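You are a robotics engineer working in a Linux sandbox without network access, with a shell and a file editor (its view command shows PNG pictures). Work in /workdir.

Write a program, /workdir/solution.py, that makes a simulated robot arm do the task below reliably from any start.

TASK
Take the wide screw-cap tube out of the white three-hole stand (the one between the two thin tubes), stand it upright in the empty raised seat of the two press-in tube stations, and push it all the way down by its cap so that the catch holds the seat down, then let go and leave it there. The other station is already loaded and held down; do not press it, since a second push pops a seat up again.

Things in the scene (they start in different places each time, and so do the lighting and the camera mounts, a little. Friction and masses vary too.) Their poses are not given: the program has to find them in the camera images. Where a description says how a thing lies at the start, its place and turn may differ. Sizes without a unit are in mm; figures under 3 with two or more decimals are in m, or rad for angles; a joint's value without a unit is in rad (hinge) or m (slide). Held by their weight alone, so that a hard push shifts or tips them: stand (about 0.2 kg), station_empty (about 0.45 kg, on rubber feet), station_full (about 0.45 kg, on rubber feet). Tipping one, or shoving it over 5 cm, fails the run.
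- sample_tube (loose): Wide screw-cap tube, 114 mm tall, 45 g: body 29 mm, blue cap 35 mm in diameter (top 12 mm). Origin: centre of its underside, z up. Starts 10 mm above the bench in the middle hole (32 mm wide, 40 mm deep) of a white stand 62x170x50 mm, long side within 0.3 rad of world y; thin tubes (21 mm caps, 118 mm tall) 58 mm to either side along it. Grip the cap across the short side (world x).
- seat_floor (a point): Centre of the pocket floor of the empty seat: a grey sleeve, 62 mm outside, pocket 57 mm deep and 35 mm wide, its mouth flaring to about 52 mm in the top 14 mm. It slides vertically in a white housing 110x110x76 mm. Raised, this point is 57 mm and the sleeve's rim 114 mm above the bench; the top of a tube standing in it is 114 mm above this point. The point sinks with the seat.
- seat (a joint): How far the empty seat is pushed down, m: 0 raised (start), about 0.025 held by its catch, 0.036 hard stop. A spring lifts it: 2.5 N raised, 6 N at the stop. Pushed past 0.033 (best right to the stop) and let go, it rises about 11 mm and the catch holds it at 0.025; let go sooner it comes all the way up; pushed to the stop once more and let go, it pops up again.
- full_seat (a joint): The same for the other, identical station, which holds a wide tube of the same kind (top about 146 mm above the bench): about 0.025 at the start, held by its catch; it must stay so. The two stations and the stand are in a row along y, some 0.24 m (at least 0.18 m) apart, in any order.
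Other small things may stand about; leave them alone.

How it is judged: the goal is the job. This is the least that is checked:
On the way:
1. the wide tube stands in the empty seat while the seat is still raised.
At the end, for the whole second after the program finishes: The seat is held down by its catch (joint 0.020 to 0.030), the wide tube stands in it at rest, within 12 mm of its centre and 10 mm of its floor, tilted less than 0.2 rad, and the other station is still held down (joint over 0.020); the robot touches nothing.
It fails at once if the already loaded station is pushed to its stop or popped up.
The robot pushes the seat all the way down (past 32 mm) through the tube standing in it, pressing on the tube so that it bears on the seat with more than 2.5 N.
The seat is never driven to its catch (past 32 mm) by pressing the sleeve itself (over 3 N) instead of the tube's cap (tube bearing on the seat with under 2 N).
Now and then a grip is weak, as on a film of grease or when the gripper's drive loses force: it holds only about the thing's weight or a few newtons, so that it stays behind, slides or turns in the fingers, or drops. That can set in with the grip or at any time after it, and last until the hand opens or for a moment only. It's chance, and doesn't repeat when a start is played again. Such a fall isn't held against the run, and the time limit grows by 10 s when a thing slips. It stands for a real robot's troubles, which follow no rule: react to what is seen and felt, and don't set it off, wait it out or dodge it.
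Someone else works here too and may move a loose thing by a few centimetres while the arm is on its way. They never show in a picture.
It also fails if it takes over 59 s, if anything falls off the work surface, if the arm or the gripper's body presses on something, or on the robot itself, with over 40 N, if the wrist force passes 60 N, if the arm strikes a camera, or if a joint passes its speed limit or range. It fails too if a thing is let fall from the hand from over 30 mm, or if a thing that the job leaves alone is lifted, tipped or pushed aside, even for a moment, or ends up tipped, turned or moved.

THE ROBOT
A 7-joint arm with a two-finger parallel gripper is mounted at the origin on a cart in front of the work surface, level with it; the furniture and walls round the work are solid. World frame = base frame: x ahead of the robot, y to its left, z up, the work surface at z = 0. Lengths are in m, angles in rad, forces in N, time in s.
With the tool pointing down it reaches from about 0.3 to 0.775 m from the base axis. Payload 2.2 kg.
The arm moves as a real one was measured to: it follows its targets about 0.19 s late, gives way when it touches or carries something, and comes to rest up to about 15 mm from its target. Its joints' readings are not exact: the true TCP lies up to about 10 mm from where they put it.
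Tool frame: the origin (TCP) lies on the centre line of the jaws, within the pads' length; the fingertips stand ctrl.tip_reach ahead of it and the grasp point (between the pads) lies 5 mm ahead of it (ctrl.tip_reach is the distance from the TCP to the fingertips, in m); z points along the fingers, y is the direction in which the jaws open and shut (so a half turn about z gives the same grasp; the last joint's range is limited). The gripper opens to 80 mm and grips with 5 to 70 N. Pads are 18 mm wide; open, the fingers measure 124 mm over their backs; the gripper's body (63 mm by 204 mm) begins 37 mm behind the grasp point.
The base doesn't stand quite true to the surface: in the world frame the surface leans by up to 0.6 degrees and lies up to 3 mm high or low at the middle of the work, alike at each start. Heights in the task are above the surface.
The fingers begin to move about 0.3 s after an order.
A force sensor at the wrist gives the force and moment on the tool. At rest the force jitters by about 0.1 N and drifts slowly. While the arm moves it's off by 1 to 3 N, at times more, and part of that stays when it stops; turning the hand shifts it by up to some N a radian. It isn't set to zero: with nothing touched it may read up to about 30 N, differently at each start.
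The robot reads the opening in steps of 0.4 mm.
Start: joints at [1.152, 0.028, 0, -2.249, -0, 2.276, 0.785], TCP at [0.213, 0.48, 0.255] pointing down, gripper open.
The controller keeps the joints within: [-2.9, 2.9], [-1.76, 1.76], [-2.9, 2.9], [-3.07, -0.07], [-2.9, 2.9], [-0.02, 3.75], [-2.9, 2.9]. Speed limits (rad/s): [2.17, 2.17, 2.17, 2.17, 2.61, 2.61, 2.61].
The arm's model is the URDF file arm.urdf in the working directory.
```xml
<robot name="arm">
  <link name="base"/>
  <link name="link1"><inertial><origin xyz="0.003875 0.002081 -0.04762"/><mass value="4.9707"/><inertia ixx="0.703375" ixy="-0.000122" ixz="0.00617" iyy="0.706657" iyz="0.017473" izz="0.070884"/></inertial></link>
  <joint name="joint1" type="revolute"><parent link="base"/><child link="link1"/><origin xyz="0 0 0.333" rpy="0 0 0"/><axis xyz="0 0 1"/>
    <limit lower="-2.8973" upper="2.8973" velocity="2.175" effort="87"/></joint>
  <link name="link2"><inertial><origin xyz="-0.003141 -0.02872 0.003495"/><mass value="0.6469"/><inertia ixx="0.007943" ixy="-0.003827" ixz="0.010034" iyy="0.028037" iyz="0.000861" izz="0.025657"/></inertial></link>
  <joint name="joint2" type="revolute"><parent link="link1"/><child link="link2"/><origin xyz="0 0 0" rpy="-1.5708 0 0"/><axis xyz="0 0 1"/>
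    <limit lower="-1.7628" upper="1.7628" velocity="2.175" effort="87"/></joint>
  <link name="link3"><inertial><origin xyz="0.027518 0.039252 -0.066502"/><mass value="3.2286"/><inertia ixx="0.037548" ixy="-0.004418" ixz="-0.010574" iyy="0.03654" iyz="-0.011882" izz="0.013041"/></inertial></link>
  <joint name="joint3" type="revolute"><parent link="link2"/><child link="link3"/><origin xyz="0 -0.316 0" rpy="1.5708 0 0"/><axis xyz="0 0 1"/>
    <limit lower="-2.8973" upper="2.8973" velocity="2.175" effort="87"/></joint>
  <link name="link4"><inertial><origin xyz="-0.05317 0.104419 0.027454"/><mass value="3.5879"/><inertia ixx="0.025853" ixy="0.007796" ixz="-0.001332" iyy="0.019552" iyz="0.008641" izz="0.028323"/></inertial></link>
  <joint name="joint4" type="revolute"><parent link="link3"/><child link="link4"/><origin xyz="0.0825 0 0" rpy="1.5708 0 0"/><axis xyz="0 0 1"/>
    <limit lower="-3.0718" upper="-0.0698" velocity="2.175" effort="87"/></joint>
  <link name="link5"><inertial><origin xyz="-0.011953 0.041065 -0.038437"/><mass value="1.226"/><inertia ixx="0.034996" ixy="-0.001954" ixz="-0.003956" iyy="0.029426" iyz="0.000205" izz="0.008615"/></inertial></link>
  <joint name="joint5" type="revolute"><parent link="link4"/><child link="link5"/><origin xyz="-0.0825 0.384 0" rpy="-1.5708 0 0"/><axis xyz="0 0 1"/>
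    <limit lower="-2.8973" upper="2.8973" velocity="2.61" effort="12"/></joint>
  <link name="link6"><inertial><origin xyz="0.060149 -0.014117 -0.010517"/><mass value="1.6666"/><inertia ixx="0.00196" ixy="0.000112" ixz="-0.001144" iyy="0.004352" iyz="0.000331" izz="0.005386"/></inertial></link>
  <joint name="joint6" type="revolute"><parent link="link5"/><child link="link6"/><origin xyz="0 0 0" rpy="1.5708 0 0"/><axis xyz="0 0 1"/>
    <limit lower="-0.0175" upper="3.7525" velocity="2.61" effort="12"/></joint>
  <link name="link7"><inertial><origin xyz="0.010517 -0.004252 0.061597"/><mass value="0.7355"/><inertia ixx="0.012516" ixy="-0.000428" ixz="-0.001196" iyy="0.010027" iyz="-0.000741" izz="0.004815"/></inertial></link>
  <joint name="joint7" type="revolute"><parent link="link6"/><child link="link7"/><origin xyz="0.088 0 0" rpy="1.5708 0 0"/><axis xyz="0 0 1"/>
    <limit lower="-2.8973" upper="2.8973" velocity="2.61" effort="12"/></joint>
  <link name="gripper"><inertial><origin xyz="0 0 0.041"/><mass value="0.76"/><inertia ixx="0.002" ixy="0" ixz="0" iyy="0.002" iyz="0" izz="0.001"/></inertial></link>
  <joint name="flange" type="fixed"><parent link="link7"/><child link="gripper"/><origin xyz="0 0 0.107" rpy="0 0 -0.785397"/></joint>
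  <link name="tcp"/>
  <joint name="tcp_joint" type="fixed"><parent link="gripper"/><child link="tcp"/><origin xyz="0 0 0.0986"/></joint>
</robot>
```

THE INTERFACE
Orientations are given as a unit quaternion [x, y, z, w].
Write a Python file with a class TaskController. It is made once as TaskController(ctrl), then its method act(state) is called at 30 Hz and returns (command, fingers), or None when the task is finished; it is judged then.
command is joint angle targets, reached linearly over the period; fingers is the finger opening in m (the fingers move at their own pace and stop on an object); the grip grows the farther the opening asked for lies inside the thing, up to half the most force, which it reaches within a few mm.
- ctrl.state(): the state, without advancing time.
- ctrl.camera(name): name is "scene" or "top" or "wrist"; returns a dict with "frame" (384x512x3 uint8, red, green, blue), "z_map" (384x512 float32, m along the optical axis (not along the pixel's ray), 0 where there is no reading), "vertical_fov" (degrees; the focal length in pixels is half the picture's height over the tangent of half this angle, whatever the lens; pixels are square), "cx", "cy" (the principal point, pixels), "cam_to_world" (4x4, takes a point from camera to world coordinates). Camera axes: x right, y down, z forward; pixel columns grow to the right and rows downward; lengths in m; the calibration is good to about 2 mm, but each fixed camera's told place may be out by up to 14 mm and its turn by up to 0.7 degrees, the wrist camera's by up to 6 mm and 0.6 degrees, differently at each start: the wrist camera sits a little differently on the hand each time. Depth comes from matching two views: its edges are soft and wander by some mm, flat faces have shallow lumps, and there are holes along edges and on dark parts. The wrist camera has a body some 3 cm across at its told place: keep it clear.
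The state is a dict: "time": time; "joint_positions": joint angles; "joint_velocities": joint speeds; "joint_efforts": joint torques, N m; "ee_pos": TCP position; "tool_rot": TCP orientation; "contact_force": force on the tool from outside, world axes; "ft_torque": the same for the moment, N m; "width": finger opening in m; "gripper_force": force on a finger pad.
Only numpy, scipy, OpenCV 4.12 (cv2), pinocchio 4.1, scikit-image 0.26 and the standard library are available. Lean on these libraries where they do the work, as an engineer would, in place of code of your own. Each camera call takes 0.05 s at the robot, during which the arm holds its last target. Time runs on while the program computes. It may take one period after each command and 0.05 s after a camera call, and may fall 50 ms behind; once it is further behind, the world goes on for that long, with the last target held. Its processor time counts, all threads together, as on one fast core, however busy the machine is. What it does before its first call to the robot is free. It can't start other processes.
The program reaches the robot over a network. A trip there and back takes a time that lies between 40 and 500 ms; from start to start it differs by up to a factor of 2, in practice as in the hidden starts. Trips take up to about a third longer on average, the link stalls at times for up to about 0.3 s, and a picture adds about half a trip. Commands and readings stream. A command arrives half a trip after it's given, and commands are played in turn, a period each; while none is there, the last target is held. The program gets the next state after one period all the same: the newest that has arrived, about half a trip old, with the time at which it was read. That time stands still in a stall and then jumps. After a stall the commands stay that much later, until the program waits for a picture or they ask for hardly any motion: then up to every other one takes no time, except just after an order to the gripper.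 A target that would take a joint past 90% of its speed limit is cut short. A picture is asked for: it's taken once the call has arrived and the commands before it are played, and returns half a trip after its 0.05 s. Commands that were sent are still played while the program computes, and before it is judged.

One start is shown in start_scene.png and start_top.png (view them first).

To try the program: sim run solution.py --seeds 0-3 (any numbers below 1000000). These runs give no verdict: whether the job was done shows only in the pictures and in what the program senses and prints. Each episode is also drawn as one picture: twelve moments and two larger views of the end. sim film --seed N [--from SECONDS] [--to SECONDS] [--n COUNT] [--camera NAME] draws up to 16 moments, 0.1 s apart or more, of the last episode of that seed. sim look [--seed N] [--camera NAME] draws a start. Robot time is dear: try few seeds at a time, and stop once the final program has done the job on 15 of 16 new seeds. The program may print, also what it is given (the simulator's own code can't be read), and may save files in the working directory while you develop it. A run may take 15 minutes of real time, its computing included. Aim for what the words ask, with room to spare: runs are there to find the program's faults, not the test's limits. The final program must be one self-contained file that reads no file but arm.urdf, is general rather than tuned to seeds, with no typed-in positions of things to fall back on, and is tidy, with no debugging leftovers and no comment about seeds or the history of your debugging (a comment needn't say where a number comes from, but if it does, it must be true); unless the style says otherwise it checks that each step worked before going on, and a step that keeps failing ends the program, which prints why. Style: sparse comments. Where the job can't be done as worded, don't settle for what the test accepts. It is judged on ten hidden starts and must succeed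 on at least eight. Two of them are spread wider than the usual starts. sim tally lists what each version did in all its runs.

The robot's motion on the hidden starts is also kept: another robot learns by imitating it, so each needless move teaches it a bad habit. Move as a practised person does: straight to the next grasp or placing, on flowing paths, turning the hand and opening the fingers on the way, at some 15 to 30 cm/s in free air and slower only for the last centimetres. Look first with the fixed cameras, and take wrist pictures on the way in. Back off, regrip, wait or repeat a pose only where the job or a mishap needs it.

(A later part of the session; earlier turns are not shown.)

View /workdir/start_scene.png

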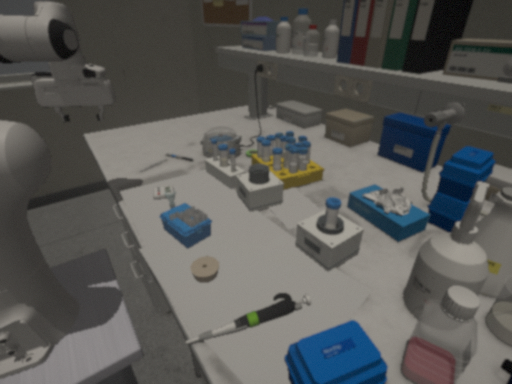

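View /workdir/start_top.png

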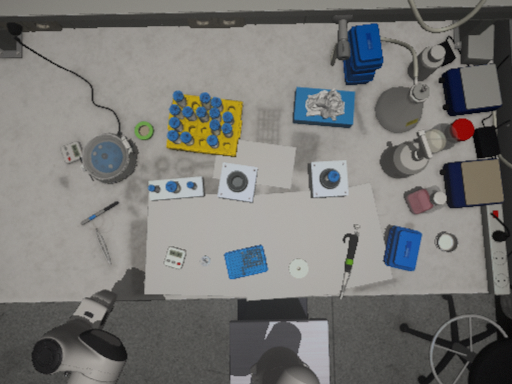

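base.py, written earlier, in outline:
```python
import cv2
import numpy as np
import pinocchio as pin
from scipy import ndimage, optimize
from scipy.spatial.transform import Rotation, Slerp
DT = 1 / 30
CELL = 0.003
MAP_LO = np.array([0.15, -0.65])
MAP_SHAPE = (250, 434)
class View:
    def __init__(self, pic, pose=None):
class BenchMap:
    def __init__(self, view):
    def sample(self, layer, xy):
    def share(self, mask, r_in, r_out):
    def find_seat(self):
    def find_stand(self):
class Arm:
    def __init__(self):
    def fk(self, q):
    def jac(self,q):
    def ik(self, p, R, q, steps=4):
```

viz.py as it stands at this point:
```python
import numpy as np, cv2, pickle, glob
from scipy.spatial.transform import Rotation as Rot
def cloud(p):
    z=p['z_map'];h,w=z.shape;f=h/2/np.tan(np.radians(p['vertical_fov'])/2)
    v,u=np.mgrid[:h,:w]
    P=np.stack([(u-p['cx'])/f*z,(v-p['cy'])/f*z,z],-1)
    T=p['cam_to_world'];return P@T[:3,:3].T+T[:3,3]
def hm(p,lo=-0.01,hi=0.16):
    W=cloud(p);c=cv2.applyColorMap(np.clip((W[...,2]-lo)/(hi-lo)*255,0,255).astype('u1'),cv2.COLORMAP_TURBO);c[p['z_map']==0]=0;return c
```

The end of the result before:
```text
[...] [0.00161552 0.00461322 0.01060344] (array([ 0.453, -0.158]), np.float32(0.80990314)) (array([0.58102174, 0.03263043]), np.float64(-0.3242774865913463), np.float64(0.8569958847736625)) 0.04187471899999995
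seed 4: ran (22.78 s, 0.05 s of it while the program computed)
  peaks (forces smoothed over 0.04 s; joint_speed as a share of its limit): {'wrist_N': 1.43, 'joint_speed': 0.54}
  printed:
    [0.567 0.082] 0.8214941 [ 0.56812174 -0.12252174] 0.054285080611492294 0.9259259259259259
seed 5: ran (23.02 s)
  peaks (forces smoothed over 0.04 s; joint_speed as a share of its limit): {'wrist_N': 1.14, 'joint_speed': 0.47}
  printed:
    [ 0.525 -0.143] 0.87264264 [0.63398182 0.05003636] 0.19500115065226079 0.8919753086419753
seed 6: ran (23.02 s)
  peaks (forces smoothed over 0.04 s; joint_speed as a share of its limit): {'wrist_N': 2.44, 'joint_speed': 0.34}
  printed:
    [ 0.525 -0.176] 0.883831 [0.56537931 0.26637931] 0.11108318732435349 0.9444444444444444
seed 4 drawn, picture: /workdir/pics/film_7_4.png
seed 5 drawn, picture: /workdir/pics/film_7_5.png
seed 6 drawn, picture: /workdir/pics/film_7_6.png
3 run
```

```bash
cd /workdir; cat > an1.py <<'E'
from base import *
from viz import hm
import pickle,glob
np.set_printoptions(precision=1,suppress=True,linewidth=200)
arm=Arm()
def plot(series,name,W=1600,H=260):
    ims=[]
    for title,ys in series:
        ys=np.array(ys,float);ys=ys.reshape(len(ys),-1)
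        im=np.full((H,W,3),255,'u1');lo,hi=ys.min(),ys.max()+1e-9
        Y=lambda v:(H-10-(v-lo)/(hi-lo)*(H-30))
        cv2.line(im,(0,int(Y(0))),(W,int(Y(0))),(180,180,180))
        for k in range(0,len(ys),30): cv2.line(im,(int(k/len(ys)*W),0),(int(k/len(ys)*W),H),(230,230,230))
        for j in range(ys.shape[1]):
            cv2.polylines(im,[np.c_[np.arange(len(ys))/len(ys)*W,Y(ys[:,j])].astype('i4')],False,[(0,0,255),(0,150,0),(255,0,0),(0,150,200),(200,0,200),(150,150,0),(0,0,0)][j],1,cv2.LINE_AA)
        cv2.putText(im,f'{title} [{lo:.1f},{hi:.1f}]',(5,15),0,.5,(0,0,0));ims.append(im)
    cv2.imwrite(name,np.vstack(ims))
if __name__=='__main__':
  S=[]
  for f in sorted(glob.glob('data/exp1*')):
    log,pics=pickle.load(open(f,'rb'))
    P=np.array([l[0]['ee_pos'] for l in log]);C=np.array([arm.fk(l[1])[0] for l in log])
    E=np.array([l[0]['joint_positions']-l[1] for l in log])
    F=np.array([l[0]['contact_force'] for l in log])
    print(f,[ (p[1],round(log[p[1]-1][0]['time'],2),round(p[3]['time'],2)) for p in pics[:-1]])
    for p in pics[1:]:
        i=p[1]-1
        print(i,(P[i]-C[i])*1e3,E[i]*1e3,(p[2]['cam_to_world'][:3,3]-(arm.fk(p[3]['joint_positions'])[0]+arm.fk(p[3]['joint_positions'])[1]@[.0799,.006,-.0776]))*1e3, F[i]-F[0])
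    if not S:
        S=[('pos err',np.clip((P-C)*1e3,-20,20)),('joint err',np.clip(E*1e3,-40,40)),('F',F-F[0]),('w',[(l[0]['width']*1e3,l[2]*1e3) for l in log]),('steps',np.c_[(P-P[170])[:,:2],(C-C[170])[:,:2]].clip(-.012,.012)*1e3)]
        cv2.imwrite('m2.png',np.vstack([np.hstack([pics[i][2]['frame'][...,::-1] for i in (3,5,7,8)]),np.hstack([hm(pics[i][2]) for i in (3,5,7,8)])]))
  plot(S,'m.png')
E
python3 an1.py
```

View /workdir/m.png

View /workdir/m2.png

```text
data/exp1_5653.pkl [(0, 21.43, 0.14), (0, 21.43, 0.38), (66, 2.55, 3.02), (96, 3.98, 4.21), (120, 4.99, 5.22), (150, 6.2, 6.42), (501, 18.08, 18.46), (531, 19.43, 19.68)]
-1 [-1.8  1.4 -0.8] [ 18.8   2.8 -16.8   6.4  -1.1 -21.9   9.2] [-0. -0. -0.] [-0.5  0.1 -0. ]
65 [-56.1  24.    0.2] [ 132.9 -116.6  -53.  -173.1   -6.6   74.4  180.5] [-6.   2.6  0.7] [ 0.  -0.6  0.8]
95 [-2.4 -1.4 -2.3] [ 15.2 -11.6 -14.4 -27.3  -6.6  29.4  15.3] [-0. -0. -0.] [-0.2 -0.2 -0.3]
119 [-2.8 -1.5 26.3] [ 19.6 -42.8 -19.7  13.3  -1.  -70.4  11.6] [-0.2 -0.2  6.9] [ 0.  -0.1 -0.4]
149 [-1.8 -1.  -1.9] [ 17.    4.9 -16.9   6.3  -1.  -18.8  11.6] [-0. -0. -0.] [-0.4  0.1  0.2]
500 [ 7.9 66.6 -3.4] [172.6 -12.5 -50.4 -21.2  -5.  -12.5 141.6] [ 2.2  8.9 -1. ] [-0.2 -0.9  0.3]
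530 [-6.4  2.9 -0.7] [ 16.3 -12.5 -13.9 -15.1  -5.  -10.5  12. ] [-0. -0.  0.] [-0.3 -0.1 -0.1]
584 [-1.8  1.4 -0.8] [ 18.8   2.8 -16.8   6.4  -1.1 -21.9   9.2] [-0. -0.  0.] [-0.5  0.1 -0. ]
data/exp1_5681.pkl [(0, 21.22, 0.13), (0, 21.22, 0.36), (66, 2.52, 2.78), (96, 3.76, 3.97), (120, 4.75, 5.12), (150, 6.08, 6.31), (501, 17.98, 18.24), (531, 19.23, 19.45)]
-1 [-1.7 -1.  -2.1] [-19.    5.7  17.3   6.7  -0.1 -19.  -10.9] [-0. -0. -0.] [ 0.2 -0.2  0.2]
65 [-35.7  40.    2.6] [ 158.6 -128.8  -96.2 -172.3  -17.7   65.5  124. ] [-5.7  8.1  1.3] [ 0.2 -0.9  0.3]
95 [-2.2  0.4 -3.1] [ 16.3  -7.6 -13.8 -23.  -13.3  28.3  17.6] [-0. -0. -0.] [0.3 0.2 0. ]
119 [-3.4  1.1 46.5] [  33.7  -81.   -32.2   22.1   -2.8 -112.9   10.3] [-0.3  0.   8. ] [ 0.8 -0.4  0.8]
149 [-2.   0.9 -2.2] [ 18.3   5.3 -16.6   6.2  -2.8 -19.3  10.3] [-0.  -0.1 -0. ] [ 0.5 -0.   0.1]
500 [  4.3 -21.2  -5.6] [-58.8  10.3  20.6  -2.4   2.7  15.6 -52.5] [ 0.6 -4.3  0. ] [ 0.4  0.3 -0.2]
530 [ 1.7 -0.2 -5.6] [-16.8  10.3  15.4  -2.4   2.7  15.6 -12.8] [-0.  -0.1 -0. ] [ 0.3 -0.1  0. ]
584 [-1.7 -1.  -2.1] [-19.    5.7  17.3   6.7  -0.1 -19.  -10.9] [-0. -0.  0.] [ 0.2 -0.2  0.2]
data/exp1_6339.pkl [(0, 21.39, 0.12), (0, 21.39, 0.51), (66, 2.68, 2.98), (96, 3.93, 4.22), (120, 4.97, 5.25), (150, 6.22, 6.47), (501, 18.15, 18.41), (531, 19.37, 19.63)]
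-1 [-1.7  1.8 -2. ] [ 19.1   5.1 -16.7   6.2   2.9 -20.1  10.6] [-0. -0.  0.] [ 0.2 -0.4  0.1]
65 [-39.9  26.2   0.6] [ 114.3 -113.8  -63.  -171.4   -8.3   76.5  119.9] [-7.9  6.5  1.1] [ 0.7 -0.6  0.8]
95 [-2.6 -0.3 -2.6] [ 14.4 -10.6 -13.  -26.6  -8.2  28.9  15.6] [-0. -0. -0.] [-0.1 -0.4 -0.2]
119 [-3.3 -0.  29.6] [ 21.8 -46.7 -21.8  15.1   1.7 -76.2   9.2] [-0.4 -0.1  8.4] [-0.7  0.2 -0.7]
149 [-2.1  0.2 -2.3] [ 17.2   5.4 -16.7   6.5   1.7 -18.8   9.2] [-0.  -0.1 -0. ] [ 0.2 -0.4 -0. ]
500 [15.3 17.6 -4.1] [ 54.4  45.8 -16.8  53.8   1.8 -32.   50.1] [ 3.1  4.6 -0.1] [-0.5 -0.8  0.3]
530 [ 2.7  0.2 -4.1] [ 15.5  23.2 -14.1  24.    1.8 -23.8  11.4] [-0.  -0.1  0. ] [ 0.1 -0.4  0.3]
584 [-1.7  1.8 -2. ] [ 19.1   5.1 -16.7   6.2   2.9 -20.1  10.6] [-0. -0. -0.] [ 0.2 -0.4  0.1]
```

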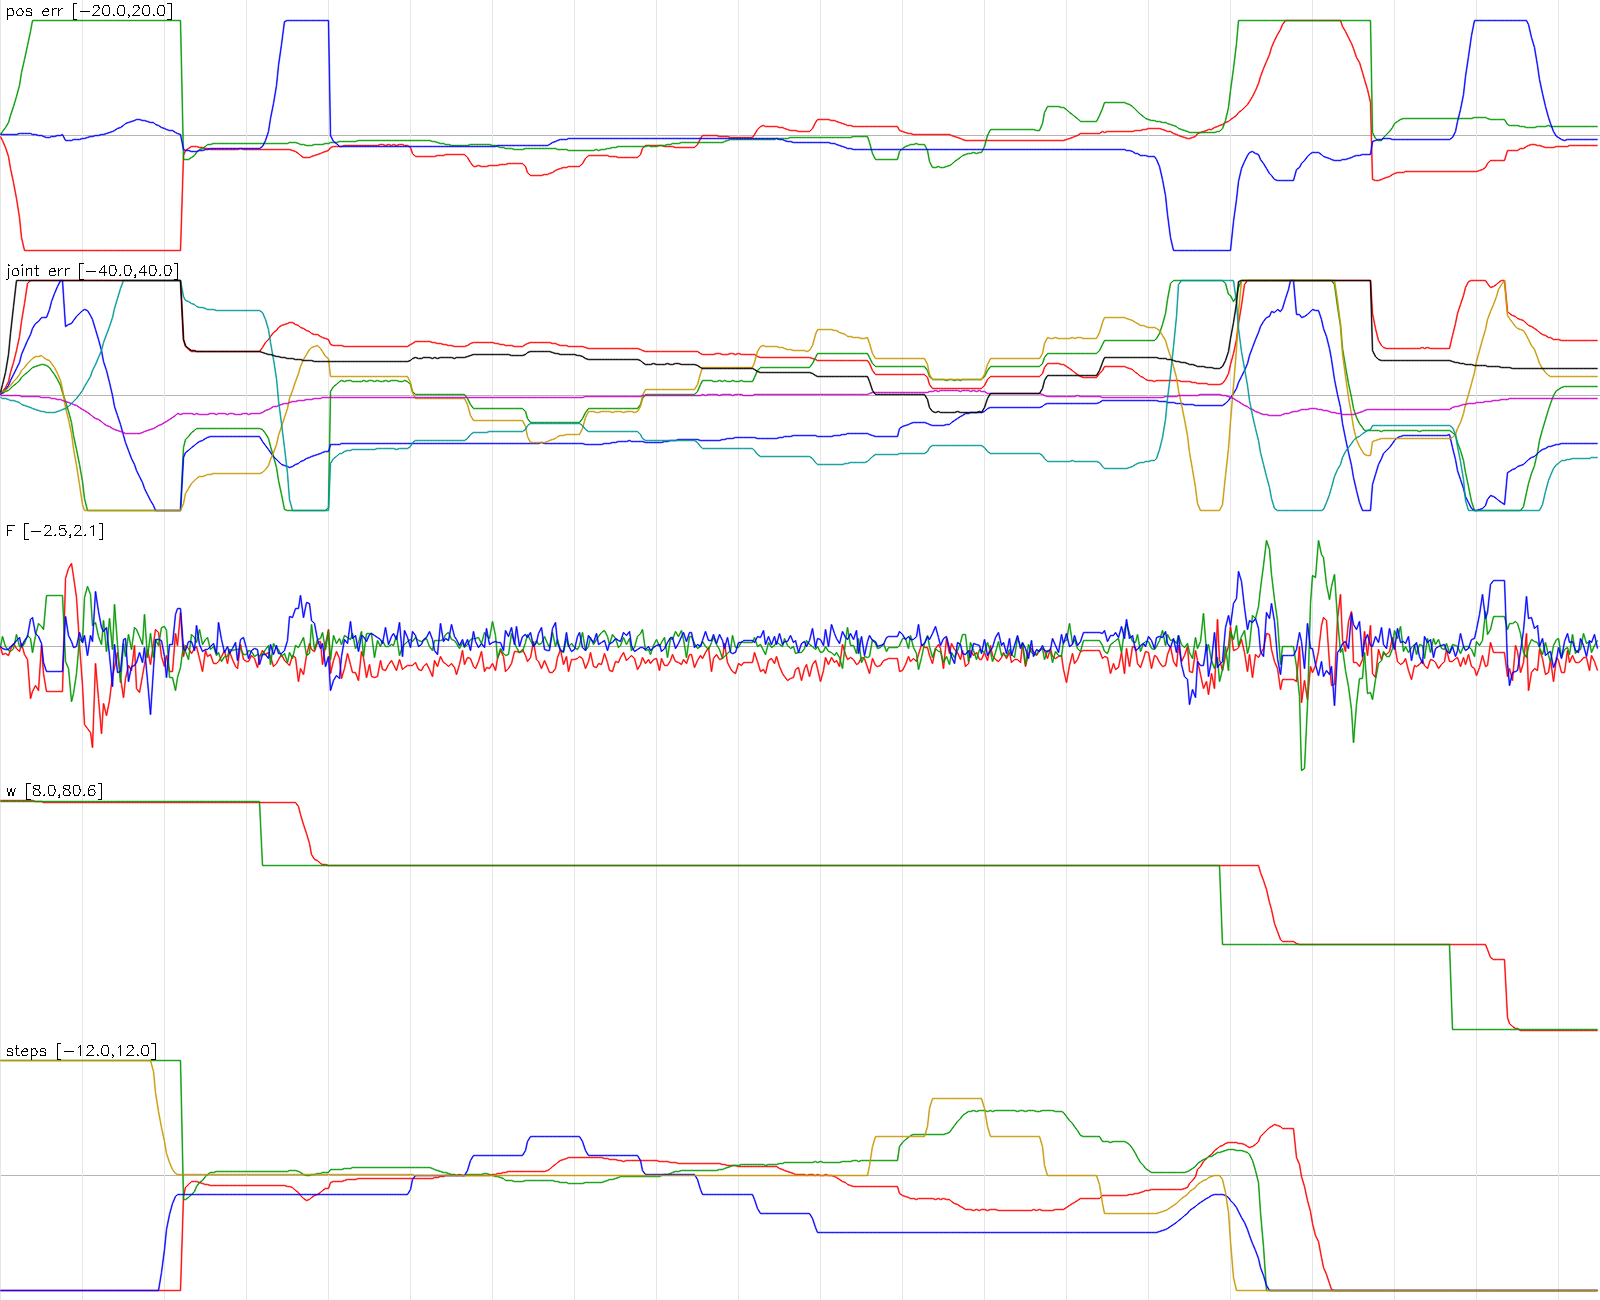

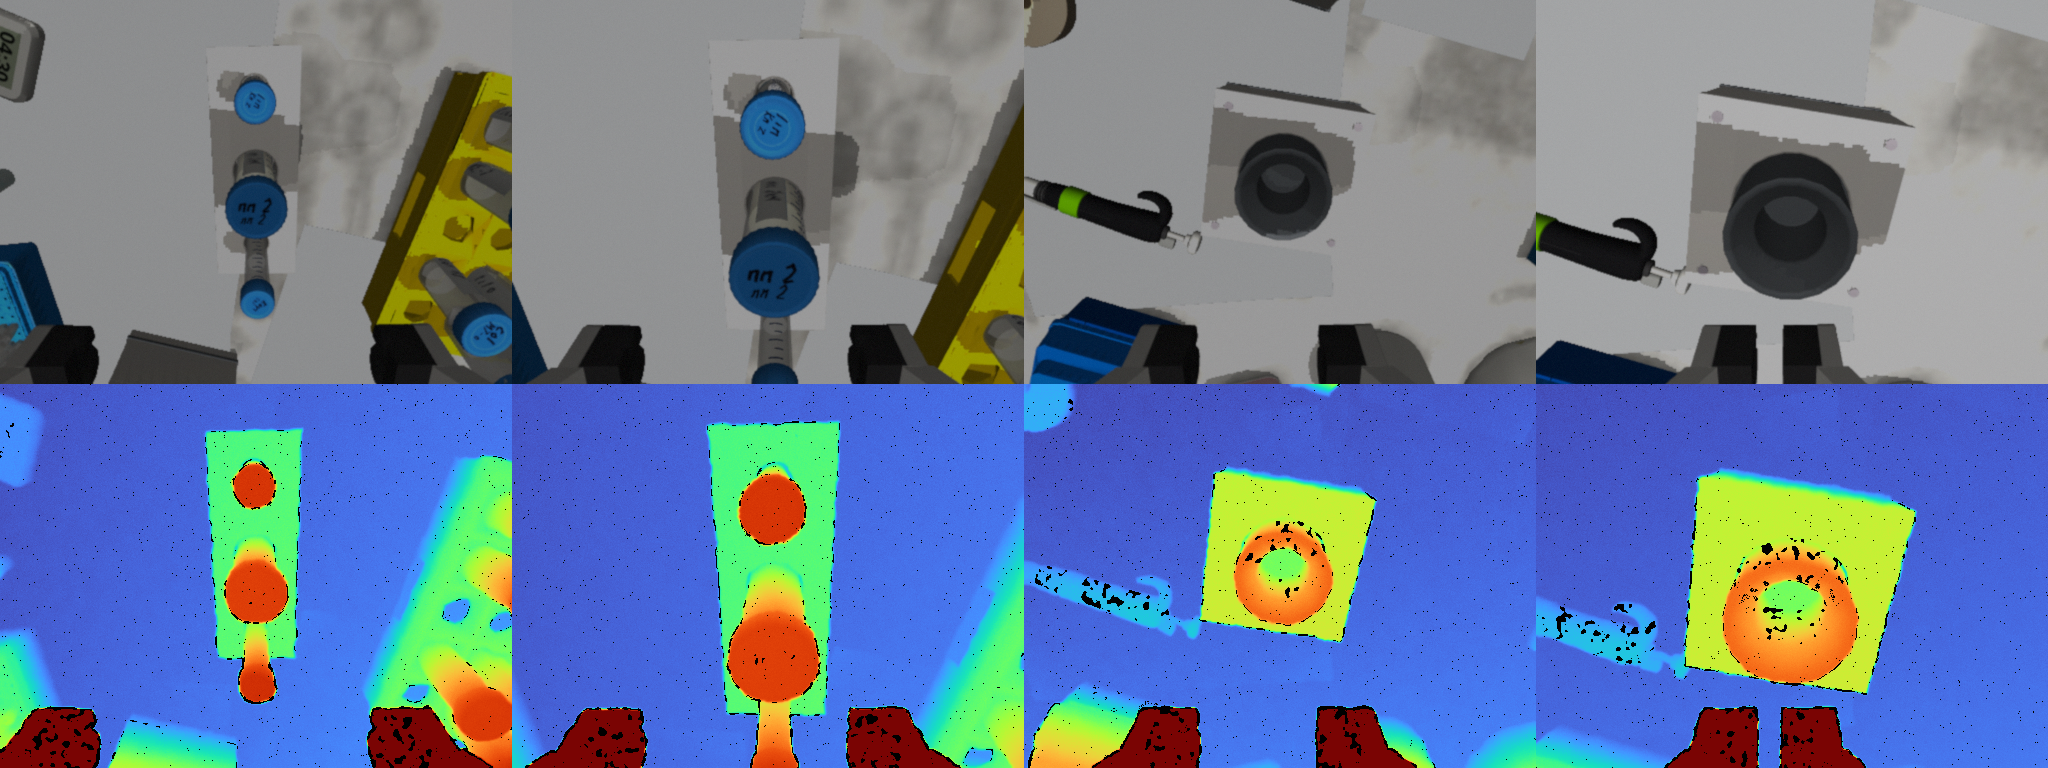

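```bash
cd /workdir; cat > an2.py <<'E'
from an1 import *
np.set_printoptions(precision=3)
A=[];B=[];segs=[]
for f in sorted(glob.glob('data/exp1*')):
    log,pics=pickle.load(open(f,'rb'))
    t=np.array([l[0]['time'] for l in log]);Q=np.array([l[0]['joint_positions'] for l in log]);V=np.array([l[0]['joint_velocities'] for l in log]);C=np.array([l[1] for l in log]);T=np.array([l[0]['joint_efforts'] for l in log])
    G=np.array([pin.computeGeneralizedGravity(arm.model,arm.data,q).copy() for q in Q])
    print(np.diff(t)[:70].round(3))
    S=[('tau-g',T-G-(T-G)[0]),('v',V),('e',np.clip((C-Q)*1e3,-40,40))]
    print((T-G)[[0,95,149,530,584]]); print((C-Q)[[0,95,149,530,584]])
    for i in (95,149,530,584):
        J=arm.jac(Q[i]);K=np.diag([40,30,50,25,35,25,10.])+J.T@np.diag([750,750,750,15,15,15.])@J
        print('  K e',K@(C-Q)[i])
plot(S,'m.png',H=400)
E
python3 an2.py
cat > an3.py <<'E'
from an1 import *
ims=[]
fs=[pickle.load(open(f,'rb'))['wrist'] for f in sorted(glob.glob('data/start*'))]
M=np.array([[0,-.9309,-.3654,.0799],[1,-.0005,.0009,.006],[-.0011,-.3654,.9309,-.0776],[0,0,0,1]])
for f in sorted(glob.glob('data/exp1*')):
    log,pics=pickle.load(open(f,'rb'));fs+=[pics[1][2],pics[3][2]]
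for p in fs:
    v=View(p,M);P=v.xyz*1e3;ok=v.valid&(v.depth<.125)
    out=[]
    for s in (-1,1):
        m=ok&(P[...,1]*s>0);m=cv2.erode(m.astype('u1'),np.ones((3,3)))>0
        X=P[m];pad=X[(np.abs(X[:,1])<48)]
        out+=[np.median(pad[:,0]),np.percentile(X[:,2],99),np.percentile(np.abs(X[:,1]),1)*s]
    print(np.array(out).round(1))
    ims.append(cv2.resize(np.hstack([p['frame'][310:,:130,::-1],p['frame'][310:,330:,::-1]]),None,fx=3,fy=3))
cv2.imwrite('m2.png',np.hstack([np.vstack(ims[:5]),np.vstack(ims[5:])]))
print(P[320:384:4,10:90:8,0].round(0),P[320:384:4,10:90:8,1].round(0),P[320:384:4,10:90:8,2].round(0),sep='\n')
E
python3 an3.py
```

View /workdir/m.png

View /workdir/m2.png

```text
[0.417 0.025 0.042 0.033 0.025 0.042 0.025 0.042 0.033 0.033 0.033 0.025 0.033 0.042 0.025 0.042 0.033 0.    0.    0.    0.    0.    0.    0.233 0.025 0.042 0.025 0.033 0.033 0.033 0.042 0.025 0.042
 0.025 0.042 0.033 0.033 0.033 0.025 0.033 0.042 0.033 0.025 0.033 0.042 0.025 0.033 0.042 0.033 0.033 0.025 0.042 0.017 0.042 0.033 0.025 0.042 0.042 0.025 0.042 0.025 0.033 0.    0.067 0.042 0.025
 0.467 0.042 0.025 0.042]
[[ 0.1   -0.067  0.106 -0.106 -0.033 -0.049  0.012]
 [-0.593 -0.103  0.736  1.188  0.195 -0.775 -0.328]
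 [-0.724 -0.889  0.822  0.24  -0.038  0.727 -0.262]
 [-0.961 -0.013  0.392  1.231  0.087  0.733 -0.198]
 [-1.11  -0.567  0.54   0.139 -0.053  0.863 -0.176]]
[[-0.    -0.    -0.    -0.001  0.     0.001 -0.001]
 [-0.015  0.012  0.014  0.027  0.007 -0.029 -0.015]
 [-0.017 -0.005  0.017 -0.006  0.001  0.019 -0.012]
 [-0.016  0.012  0.014  0.015  0.005  0.011 -0.012]
 [-0.019 -0.003  0.017 -0.006  0.001  0.022 -0.009]]
  K e [-0.343 -0.69   1.006  2.027  0.271 -0.346 -0.301]
  K e [-0.47  -1.511  1.081  1.307  0.032  1.157 -0.257]
  K e [-0.852 -0.449  0.496  2.769  0.105  1.592 -0.22 ]
  K e [-0.983 -0.89   0.607  1.045 -0.03   1.208 -0.184]
[0.392 0.017 0.05  0.033 0.033 0.025 0.042 0.033 0.033 0.033 0.017 0.05  0.033 0.033 0.033 0.025 0.025 0.05  0.033 0.025 0.042 0.033 0.033 0.033 0.033 0.033 0.033 0.017 0.    0.083 0.033 0.033 0.017
 0.05  0.033 0.033 0.025 0.033 0.042 0.033 0.033 0.033 0.033 0.033 0.033 0.033 0.033 0.033 0.033 0.033 0.033 0.033 0.025 0.033 0.042 0.025 0.042 0.033 0.033 0.033 0.033 0.033 0.025 0.033 0.042 0.033
 0.258 0.042 0.033 0.033]
[[ 0.082 -0.102  0.087 -0.106 -0.02  -0.032 -0.001]
 [-0.941 -0.344  0.464  1.218  0.484 -0.64  -0.288]
 [-1.046 -0.943  0.496  0.36   0.057  0.827 -0.17 ]
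 [ 0.635 -1.634 -0.767  0.728 -0.103 -0.351  0.279]
 [ 0.783 -0.976 -0.852  0.269 -0.023  0.772  0.25 ]]
[[-0.    -0.001 -0.    -0.002 -0.     0.001 -0.001]
 [-0.016  0.008  0.014  0.023  0.013 -0.028 -0.018]
 [-0.018 -0.005  0.017 -0.006  0.003  0.019 -0.01 ]
 [ 0.017 -0.01  -0.015  0.002 -0.003 -0.016  0.013]
 [ 0.019 -0.006 -0.017 -0.007  0.     0.019  0.011]]
  K e [-0.555 -1.062  0.801  2.057  0.541 -0.341 -0.271]
  K e [-0.822 -1.606  0.753  1.457  0.081  1.221 -0.191]
  K e [ 0.707 -2.595 -0.727  1.445 -0.027 -0.308  0.272]
  K e [ 0.943 -1.495 -0.678  1.317  0.094  1.159  0.239]
[0.542 0.033 0.042 0.025 0.042 0.017 0.042 0.017 0.05  0.033 0.033 0.033 0.042 0.017 0.042 0.025 0.05  0.025 0.033 0.042 0.025 0.042 0.033 0.025 0.033 0.025 0.042 0.033 0.025 0.042 0.033 0.033 0.042
 0.025 0.033 0.042 0.033 0.025 0.042 0.033 0.025 0.033 0.017 0.058 0.    0.058 0.042 0.025 0.042 0.025 0.042 0.025 0.033 0.033 0.042 0.033 0.025 0.042 0.033 0.033 0.033 0.033 0.033 0.033 0.033 0.033
 0.3   0.025 0.042 0.025]
[[ 0.091 -0.108  0.106 -0.139 -0.024 -0.065  0.036]
 [-0.741 -0.216  0.545  1.254  0.264 -0.698 -0.267]
 [-0.939 -1.056  0.631  0.384 -0.114  0.803 -0.216]
 [-0.829 -2.117  0.479 -0.181 -0.236  0.856 -0.285]
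 [-1.076 -0.915  0.545  0.32  -0.251  0.886 -0.239]]
[[-0.    -0.001 -0.    -0.001 -0.     0.001 -0.001]
 [-0.014  0.011  0.013  0.027  0.008 -0.029 -0.016]
 [-0.017 -0.005  0.017 -0.006 -0.002  0.019 -0.009]
 [-0.015 -0.023  0.014 -0.024 -0.002  0.024 -0.011]
 [-0.019 -0.005  0.017 -0.006 -0.003  0.02  -0.011]]
  K e [-0.399 -0.893  0.853  2.071  0.344 -0.33  -0.288]
  K e [-0.735 -1.725  0.802  1.445 -0.103  1.202 -0.218]
  K e [-0.819 -2.593  0.497  0.384 -0.232  0.802 -0.28 ]
  K e [-1.135 -1.432  0.449  1.41  -0.278  1.245 -0.258]
[  2.4  11.7 -44.    6.2  10.4  35.5]
[  7.1   9.5 -39.5   7.4   8.8  39.6]
[  2.3  12.2 -39.4   2.6  11.9  40.1]
[  5.2  10.  -37.8   4.2  10.2  41.6]
[  8.1   8.  -38.    6.9   7.9  41.3]
[  7.9   8.3 -37.7   7.5   7.9  41. ]
[  6.8  15.7 -39.7   5.9  14.5  39.5]
[  4.7  15.2 -39.4   5.9  14.7  39.2]
[  7.4  13.9 -38.5   7.7  13.7  40.9]
[  8.6  14.5 -38.3   7.   13.7  40.6]
[[-182. -183.   -6.   13.   13.   13.   13.   14.   13.   80.]
 [-187. -188.   13.   13.   13.   80.   13.   13.   13.   11.]
 [-192.   80.   13.   13.   13.   80.   12.   13.   13.   10.]
 [ -46.   12.   14.   13.   13.   80.   12.   14.   13.    9.]
 [  14.   14.   14.   13.   11.   12.   80.   12.   11.    8.]
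 [  14.   14.   13.   12.   11.   11.   10.   10.   10.   80.]
 [  14.   13.   12.   12.    9.    9.    9.   80.    9.    5.]
 [  14.   13.   12.   10.    9.    8.    8.   80.    9.   80.]
 [  13.   12.   10.    9.    8.    7.    6.   80.    7.   80.]
 [  12.   11.    9.    8.    6.    6.    6.    6.    3.    2.]
 [  11.    9.    8.    6.    5.    3.    5.    4.    3.    2.]
 [  10.    9.    7.    5.    4.   80.    2.    3.    2.   -0.]
 [   8.    7.    7.    5.    3.    1.   80.    1.   80.    1.]
 [   7.    7.    6.    3.    1.    1.   -1.    0.   -1.    0.]
 [   6.    5.    4.    3.   -1.   -1.   -2.   -2.   -2.   -2.]
 [   5.    4.    2.    1.   -0.   -2.   80.   -2.   -3.   -4.]]
[[-240. -232.  -70.  -50.  -49.  -46.  -44.  -42.  -40.    6.]
 [-242. -233.  -51.  -49.  -48.    6.  -43.  -41.  -40.  -39.]
 [-242.    6.  -51.  -49.  -47.    6.  -43.  -40.  -39.  -38.]
 [-108.  -53.  -50.  -48.  -46.    6.  -42.  -40.  -38.  -39.]
 [ -53.  -51.  -49.  -47.  -47.  -44.    6.  -40.  -39.  -39.]
 [ -51.  -50.  -48.  -47.  -46.  -44.  -43.  -41.  -38.    6.]
 [ -51.  -49.  -49.  -47.  -47.  -45.  -43.    6.  -39.  -39.]
 [ -50.  -49.  -48.  -48.  -47.  -45.  -43.    6.  -38.    6.]
 [ -50.  -49.  -49.  -48.  -46.  -45.  -43.    6.  -39.    6.]
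 [ -50.  -49.  -49.  -48.  -47.  -45.  -43.  -41.  -40.  -39.]
 [ -50.  -50.  -49.  -49.  -47.  -46.  -43.  -41.  -40.  -39.]
 [ -50.  -49.  -49.  -48.  -47.    6.  -44.  -42.  -40.  -39.]
 [ -51.  -50.  -49.  -48.  -47.  -46.    6.  -42.    6.  -38.]
 [ -52.  -50.  -49.  -49.  -48.  -46.  -45.  -42.  -40.  -38.]
 [ -51.  -51.  -49.  -48.  -48.  -47.  -45.  -43.  -41.  -38.]
 [ -51.  -50.  -50.  -48.  -47.  -47.    6.  -43.  -41.  -39.]]
[[243. 244.  28.   4.   5.   4.   4.   3.   4. -78.]
 [243. 244.   2.   2.   3. -78.   2.   3.   3.   5.]
 [243. -78.   1.   1.   1. -78.   2.   1.   1.   5.]
 [ 68.   1.  -1.  -0.   0. -78.   0.  -1.   0.   5.]
 [ -3.  -2.  -3.  -2.   1.  -0. -78.  -1.   0.   4.]
 [ -4.  -4.  -3.  -2.  -1.  -1.   0.   0.  -0. -78.]
 [ -5.  -5.  -3.  -3.  -0.  -1.  -0. -78.   0.   5.]
 [ -7.  -6.  -5.  -2.  -1.   0.  -0. -78.  -1. -78.]
 [ -7.  -6.  -4.  -2.  -2.  -0.  -0. -78.  -0. -78.]
 [ -8.  -7.  -4.  -3.  -1.  -1.  -1.  -1.   2.   3.]
 [ -8.  -6.  -5.  -2.  -1.   0.  -1.  -1.   1.   2.]
 [ -8.  -7.  -5.  -3.  -2. -78.   0.  -1.  -0.   2.]
 [ -7.  -6.  -6.  -4.  -2.  -0. -78.  -0. -78.   0.]
 [ -7.  -7.  -6.  -3.  -1.  -1.   0.  -0.   0.  -1.]
 [ -8.  -6.  -6.  -4.  -1.  -1.  -0.  -0.  -0.  -0.]
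 [ -8.  -7.  -5.  -4.  -3.  -1. -78.  -1.  -0.   1.]]
```

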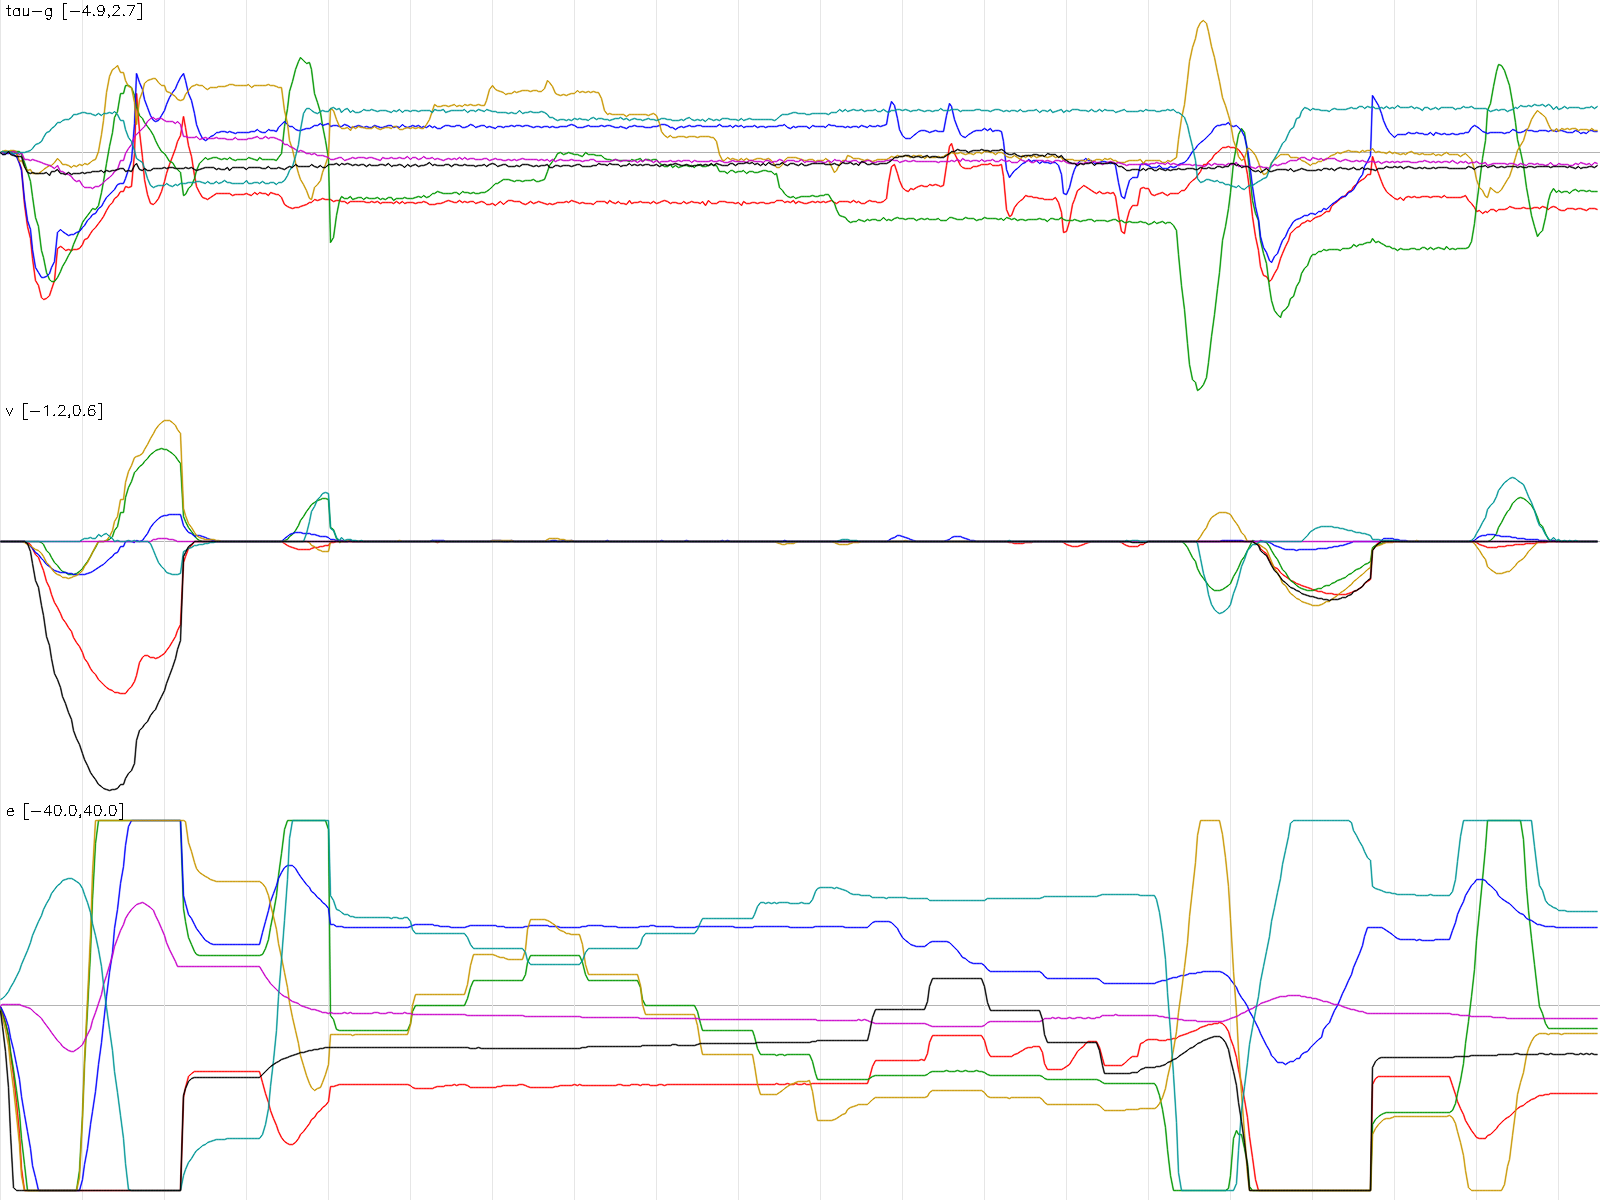

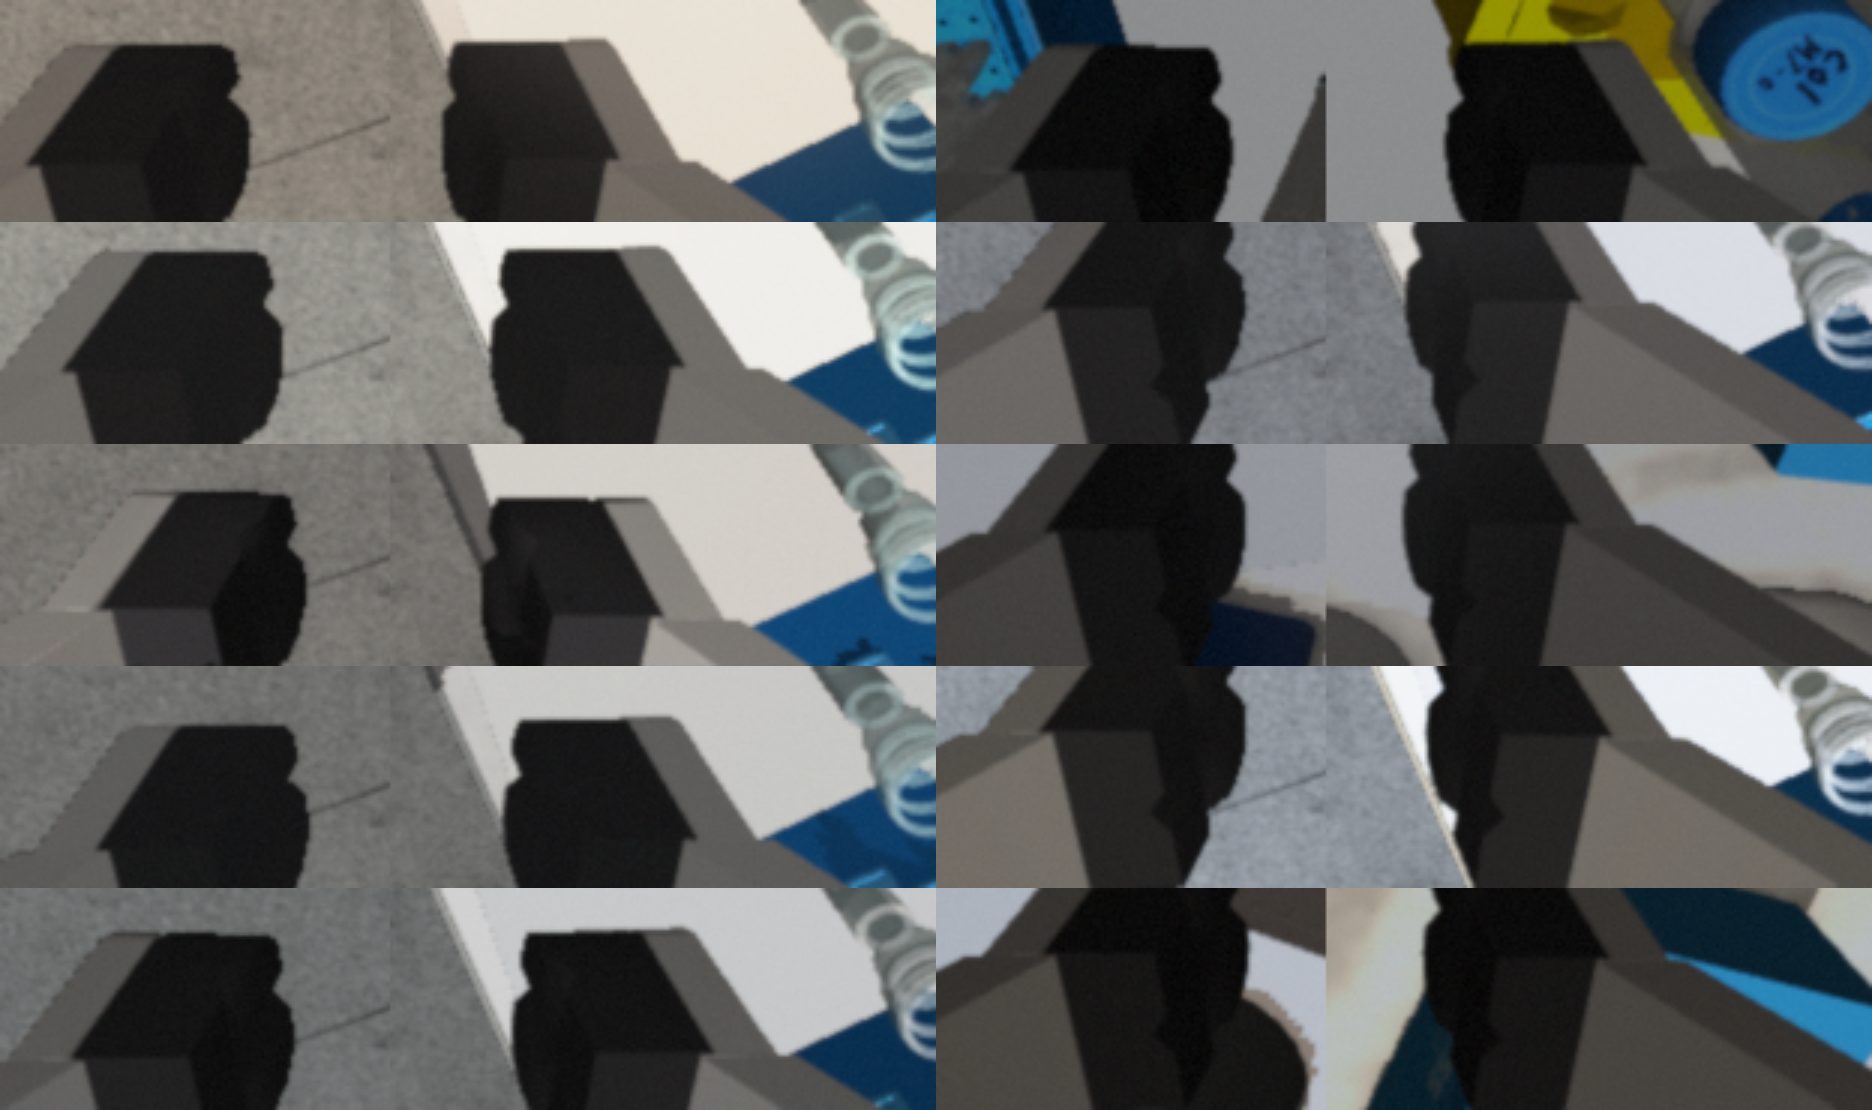

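```bash
cd /workdir; cat > an2.py <<'E'
from an1 import *
np.set_printoptions(precision=3)
A=[];B=[]
for f in sorted(glob.glob('data/exp1*')):
    log,pics=pickle.load(open(f,'rb'))
    t=np.array([l[0]['time'] for l in log]);Q=np.array([l[0]['joint_positions'] for l in log]);V=np.array([l[0]['joint_velocities'] for l in log]);C=np.array([l[1] for l in log]);T=np.array([l[0]['joint_efforts'] for l in log])
    G=np.array([pin.computeGeneralizedGravity(arm.model,arm.data,q).copy() for q in Q])
    for i in range(15,len(t)):
        if np.abs(C[i-1]-C[i-12]).max()<1e-3 and np.abs(V[i]).max()<.006:
            J=arm.jac(Q[i]);e=C[i-4]-Q[i]
            A.append(np.c_[np.diag(e),J[:3].T@J[:3]@e,J[3:].T@J[3:]@e,np.eye(7)]);B.append(T[i]-G[i])
    k=np.r_[True,np.diff(t)>0];t,Q,V,T=t[k],Q[k],V[k],T[k]
    Ac=np.gradient(V,t,axis=0);R=T-np.array([pin.rnea(arm.model,arm.data,*x).copy() for x in zip(Q,V,Ac)])
    good=np.r_[False,(t[2:]-t[:-2])<.09,False]
    for j in range(7):
        p=good&(V[:,j]>.015);n=good&(V[:,j]<-.015)
        print(j+1,p.sum(),n.sum(),np.median(R[p,j]).round(2) if p.any() else '',np.median(R[n,j]).round(2) if n.any() else '',end=' | ')
    print()
A=np.vstack(A);B=np.hstack(B);x=np.linalg.lstsq(A,B,rcond=None)[0];print(x,(A@x-B).reshape(-1,7).std(0))
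E
python3 an2.py
cat > an3.py <<'E'
from an1 import *
fs=[pickle.load(open(f,'rb'))['wrist'] for f in sorted(glob.glob('data/start*'))]
M=np.array([[0,-.9309,-.3654,.0799],[1,-.0005,.0009,.006],[-.0011,-.3654,.9309,-.0776],[0,0,0,1]])
for f in sorted(glob.glob('data/exp1*')):
    log,pics=pickle.load(open(f,'rb'));fs+=[None]+[p[2] for p in pics[1:]]
def cal(v):
    near=cv2.morphologyEx((v.valid&(v.depth<.122)).astype('u1'),cv2.MORPH_CLOSE,np.ones((5,5)))
    n,lab,st,_=cv2.connectedComponentsWithStats(near)
    out=[]
    for k in np.argsort(-st[1:,4])[:2]+1:
        m=lab==k
        rows=np.flatnonzero(m.sum(1)>25);top=rows[0]
        band=m.copy();band[:top+5]=0;band[top+30:]=0
        core=cv2.erode(band.astype('u1'),np.ones((1,17)))>0
        x=np.median(v.xyz[core&v.valid][:,0])
        r,c=np.nonzero(m[:top+14]);ray=v.rays[r,c];P=v.eye+ray*((x-v.eye[0])/ray[:,0])[:,None]
        s=np.sign(P[:,1].mean())
        out.append([x,np.median([np.min(P[r==i,1]*s)*s for i in range(top+4,top+14)]),P[r==top,2].mean()])
    return np.array(out)*1e3
for p in fs:
    if p is None: print();continue
    o=cal(View(p,M));print(o.mean(0),o[0]-o[1])
E
python3 an3.py
```

```text
1 0 133  -0.89 | 2 68 55 0.16 -2.24 | 3 56 55 0.64 -0.84 | 4 43 53 1.26 -0.32 | 5 0 0   | 6 55 29 0.8 -0.72 | 7 0 87  -0.34 | 
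1 55 84 0.83 -1.06 | 2 61 63 0.17 -2.16 | 3 74 55 0.61 -0.84 | 4 46 69 1.31 -0.34 | 5 14 17 0.63 -0.79 | 6 53 30 0.76 -0.65 | 7 39 56 0.31 -0.35 | 
1 0 135  -1.05 | 2 61 81 0.14 -2.26 | 3 61 59 0.62 -0.86 | 4 46 97 1.3 -0.27 | 5 3 0 0.67  | 6 69 34 0.83 -0.67 | 7 0 95  -0.33 | 
[ 44.271  45.481  47.178  24.301  38.125  29.928  17.486 316.246   4.127  -0.122  -0.167  -0.113  -0.119  -0.063  -0.029  -0.005] [0.077 0.046 0.072 0.078 0.026 0.064 0.027]
[ 6.5 -3.8  9.9] [ 0.3 75.4 -0.1]
[9.6 0.3 8.4] [-0.  75.1  0.7]
[ 4.2  0.6 11.3] [  0.2 -75.6   0.3]
[5.8 2.3 9.1] [ 0.1 75.3  1. ]

[9.2 1.6 6.5] [ 0.2 74.7 -0.4]
[9.2 2.1 6.3] [ 0.2 74.3  0.1]
[9.1 1.6 6.5] [ 0.2 74.2 -0.4]
[9.2 1.8 6.5] [ -0.2 -55.6   0.3]
[9.2 1.7 6.4] [ -0.3 -55.8   0.4]
[9.3 1.9 6.5] [ -0.1 -32.8  -0.2]
[9.3 2.1 6.4] [ -0.2 -32.7   0.3]
[9.2 1.9 6.4] [-0.1 -7.4  0.1]

[ 9.8  0.1 15. ] [ 0.6 74.7 -0.4]
[ 9.8  0.1 14.9] [ 0.6 74.3 -0.4]
[ 9.9  0.  15.1] [ 0.5 74.6  0.2]
[ 9.9  0.2 14.8] [ -0.5 -55.6   0.2]
[ 9.9  0.3 14.9] [ -0.5 -55.7   0.2]
[ 9.9  0.4 14.8] [ -0.3 -32.3   0. ]
[ 9.9  0.5 14.6] [ -0.4 -32.2  -0.3]
[ 9.9 -0.1 14.6] [-0.2 -7.9  1.2]

[12.8  1.6 13.3] [-0.5 74.3  0.1]
[12.8  1.4 13.5] [-0.5 74.2 -0.3]
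[12.8  1.4 13.5] [-0.5 74.2 -0.4]
[12.8  1.6 13.7] [  0.2 -55.9   0.2]
[12.8  1.9 13.5] [  0.2 -55.6  -0.2]
[12.9  1.4 13.1] [  0.1 -33.    0.3]
[12.9  1.3 13.4] [  0.1 -32.7   0.8]
[13.   1.5 13.1] [-0.1 -7.9  0.6]
```

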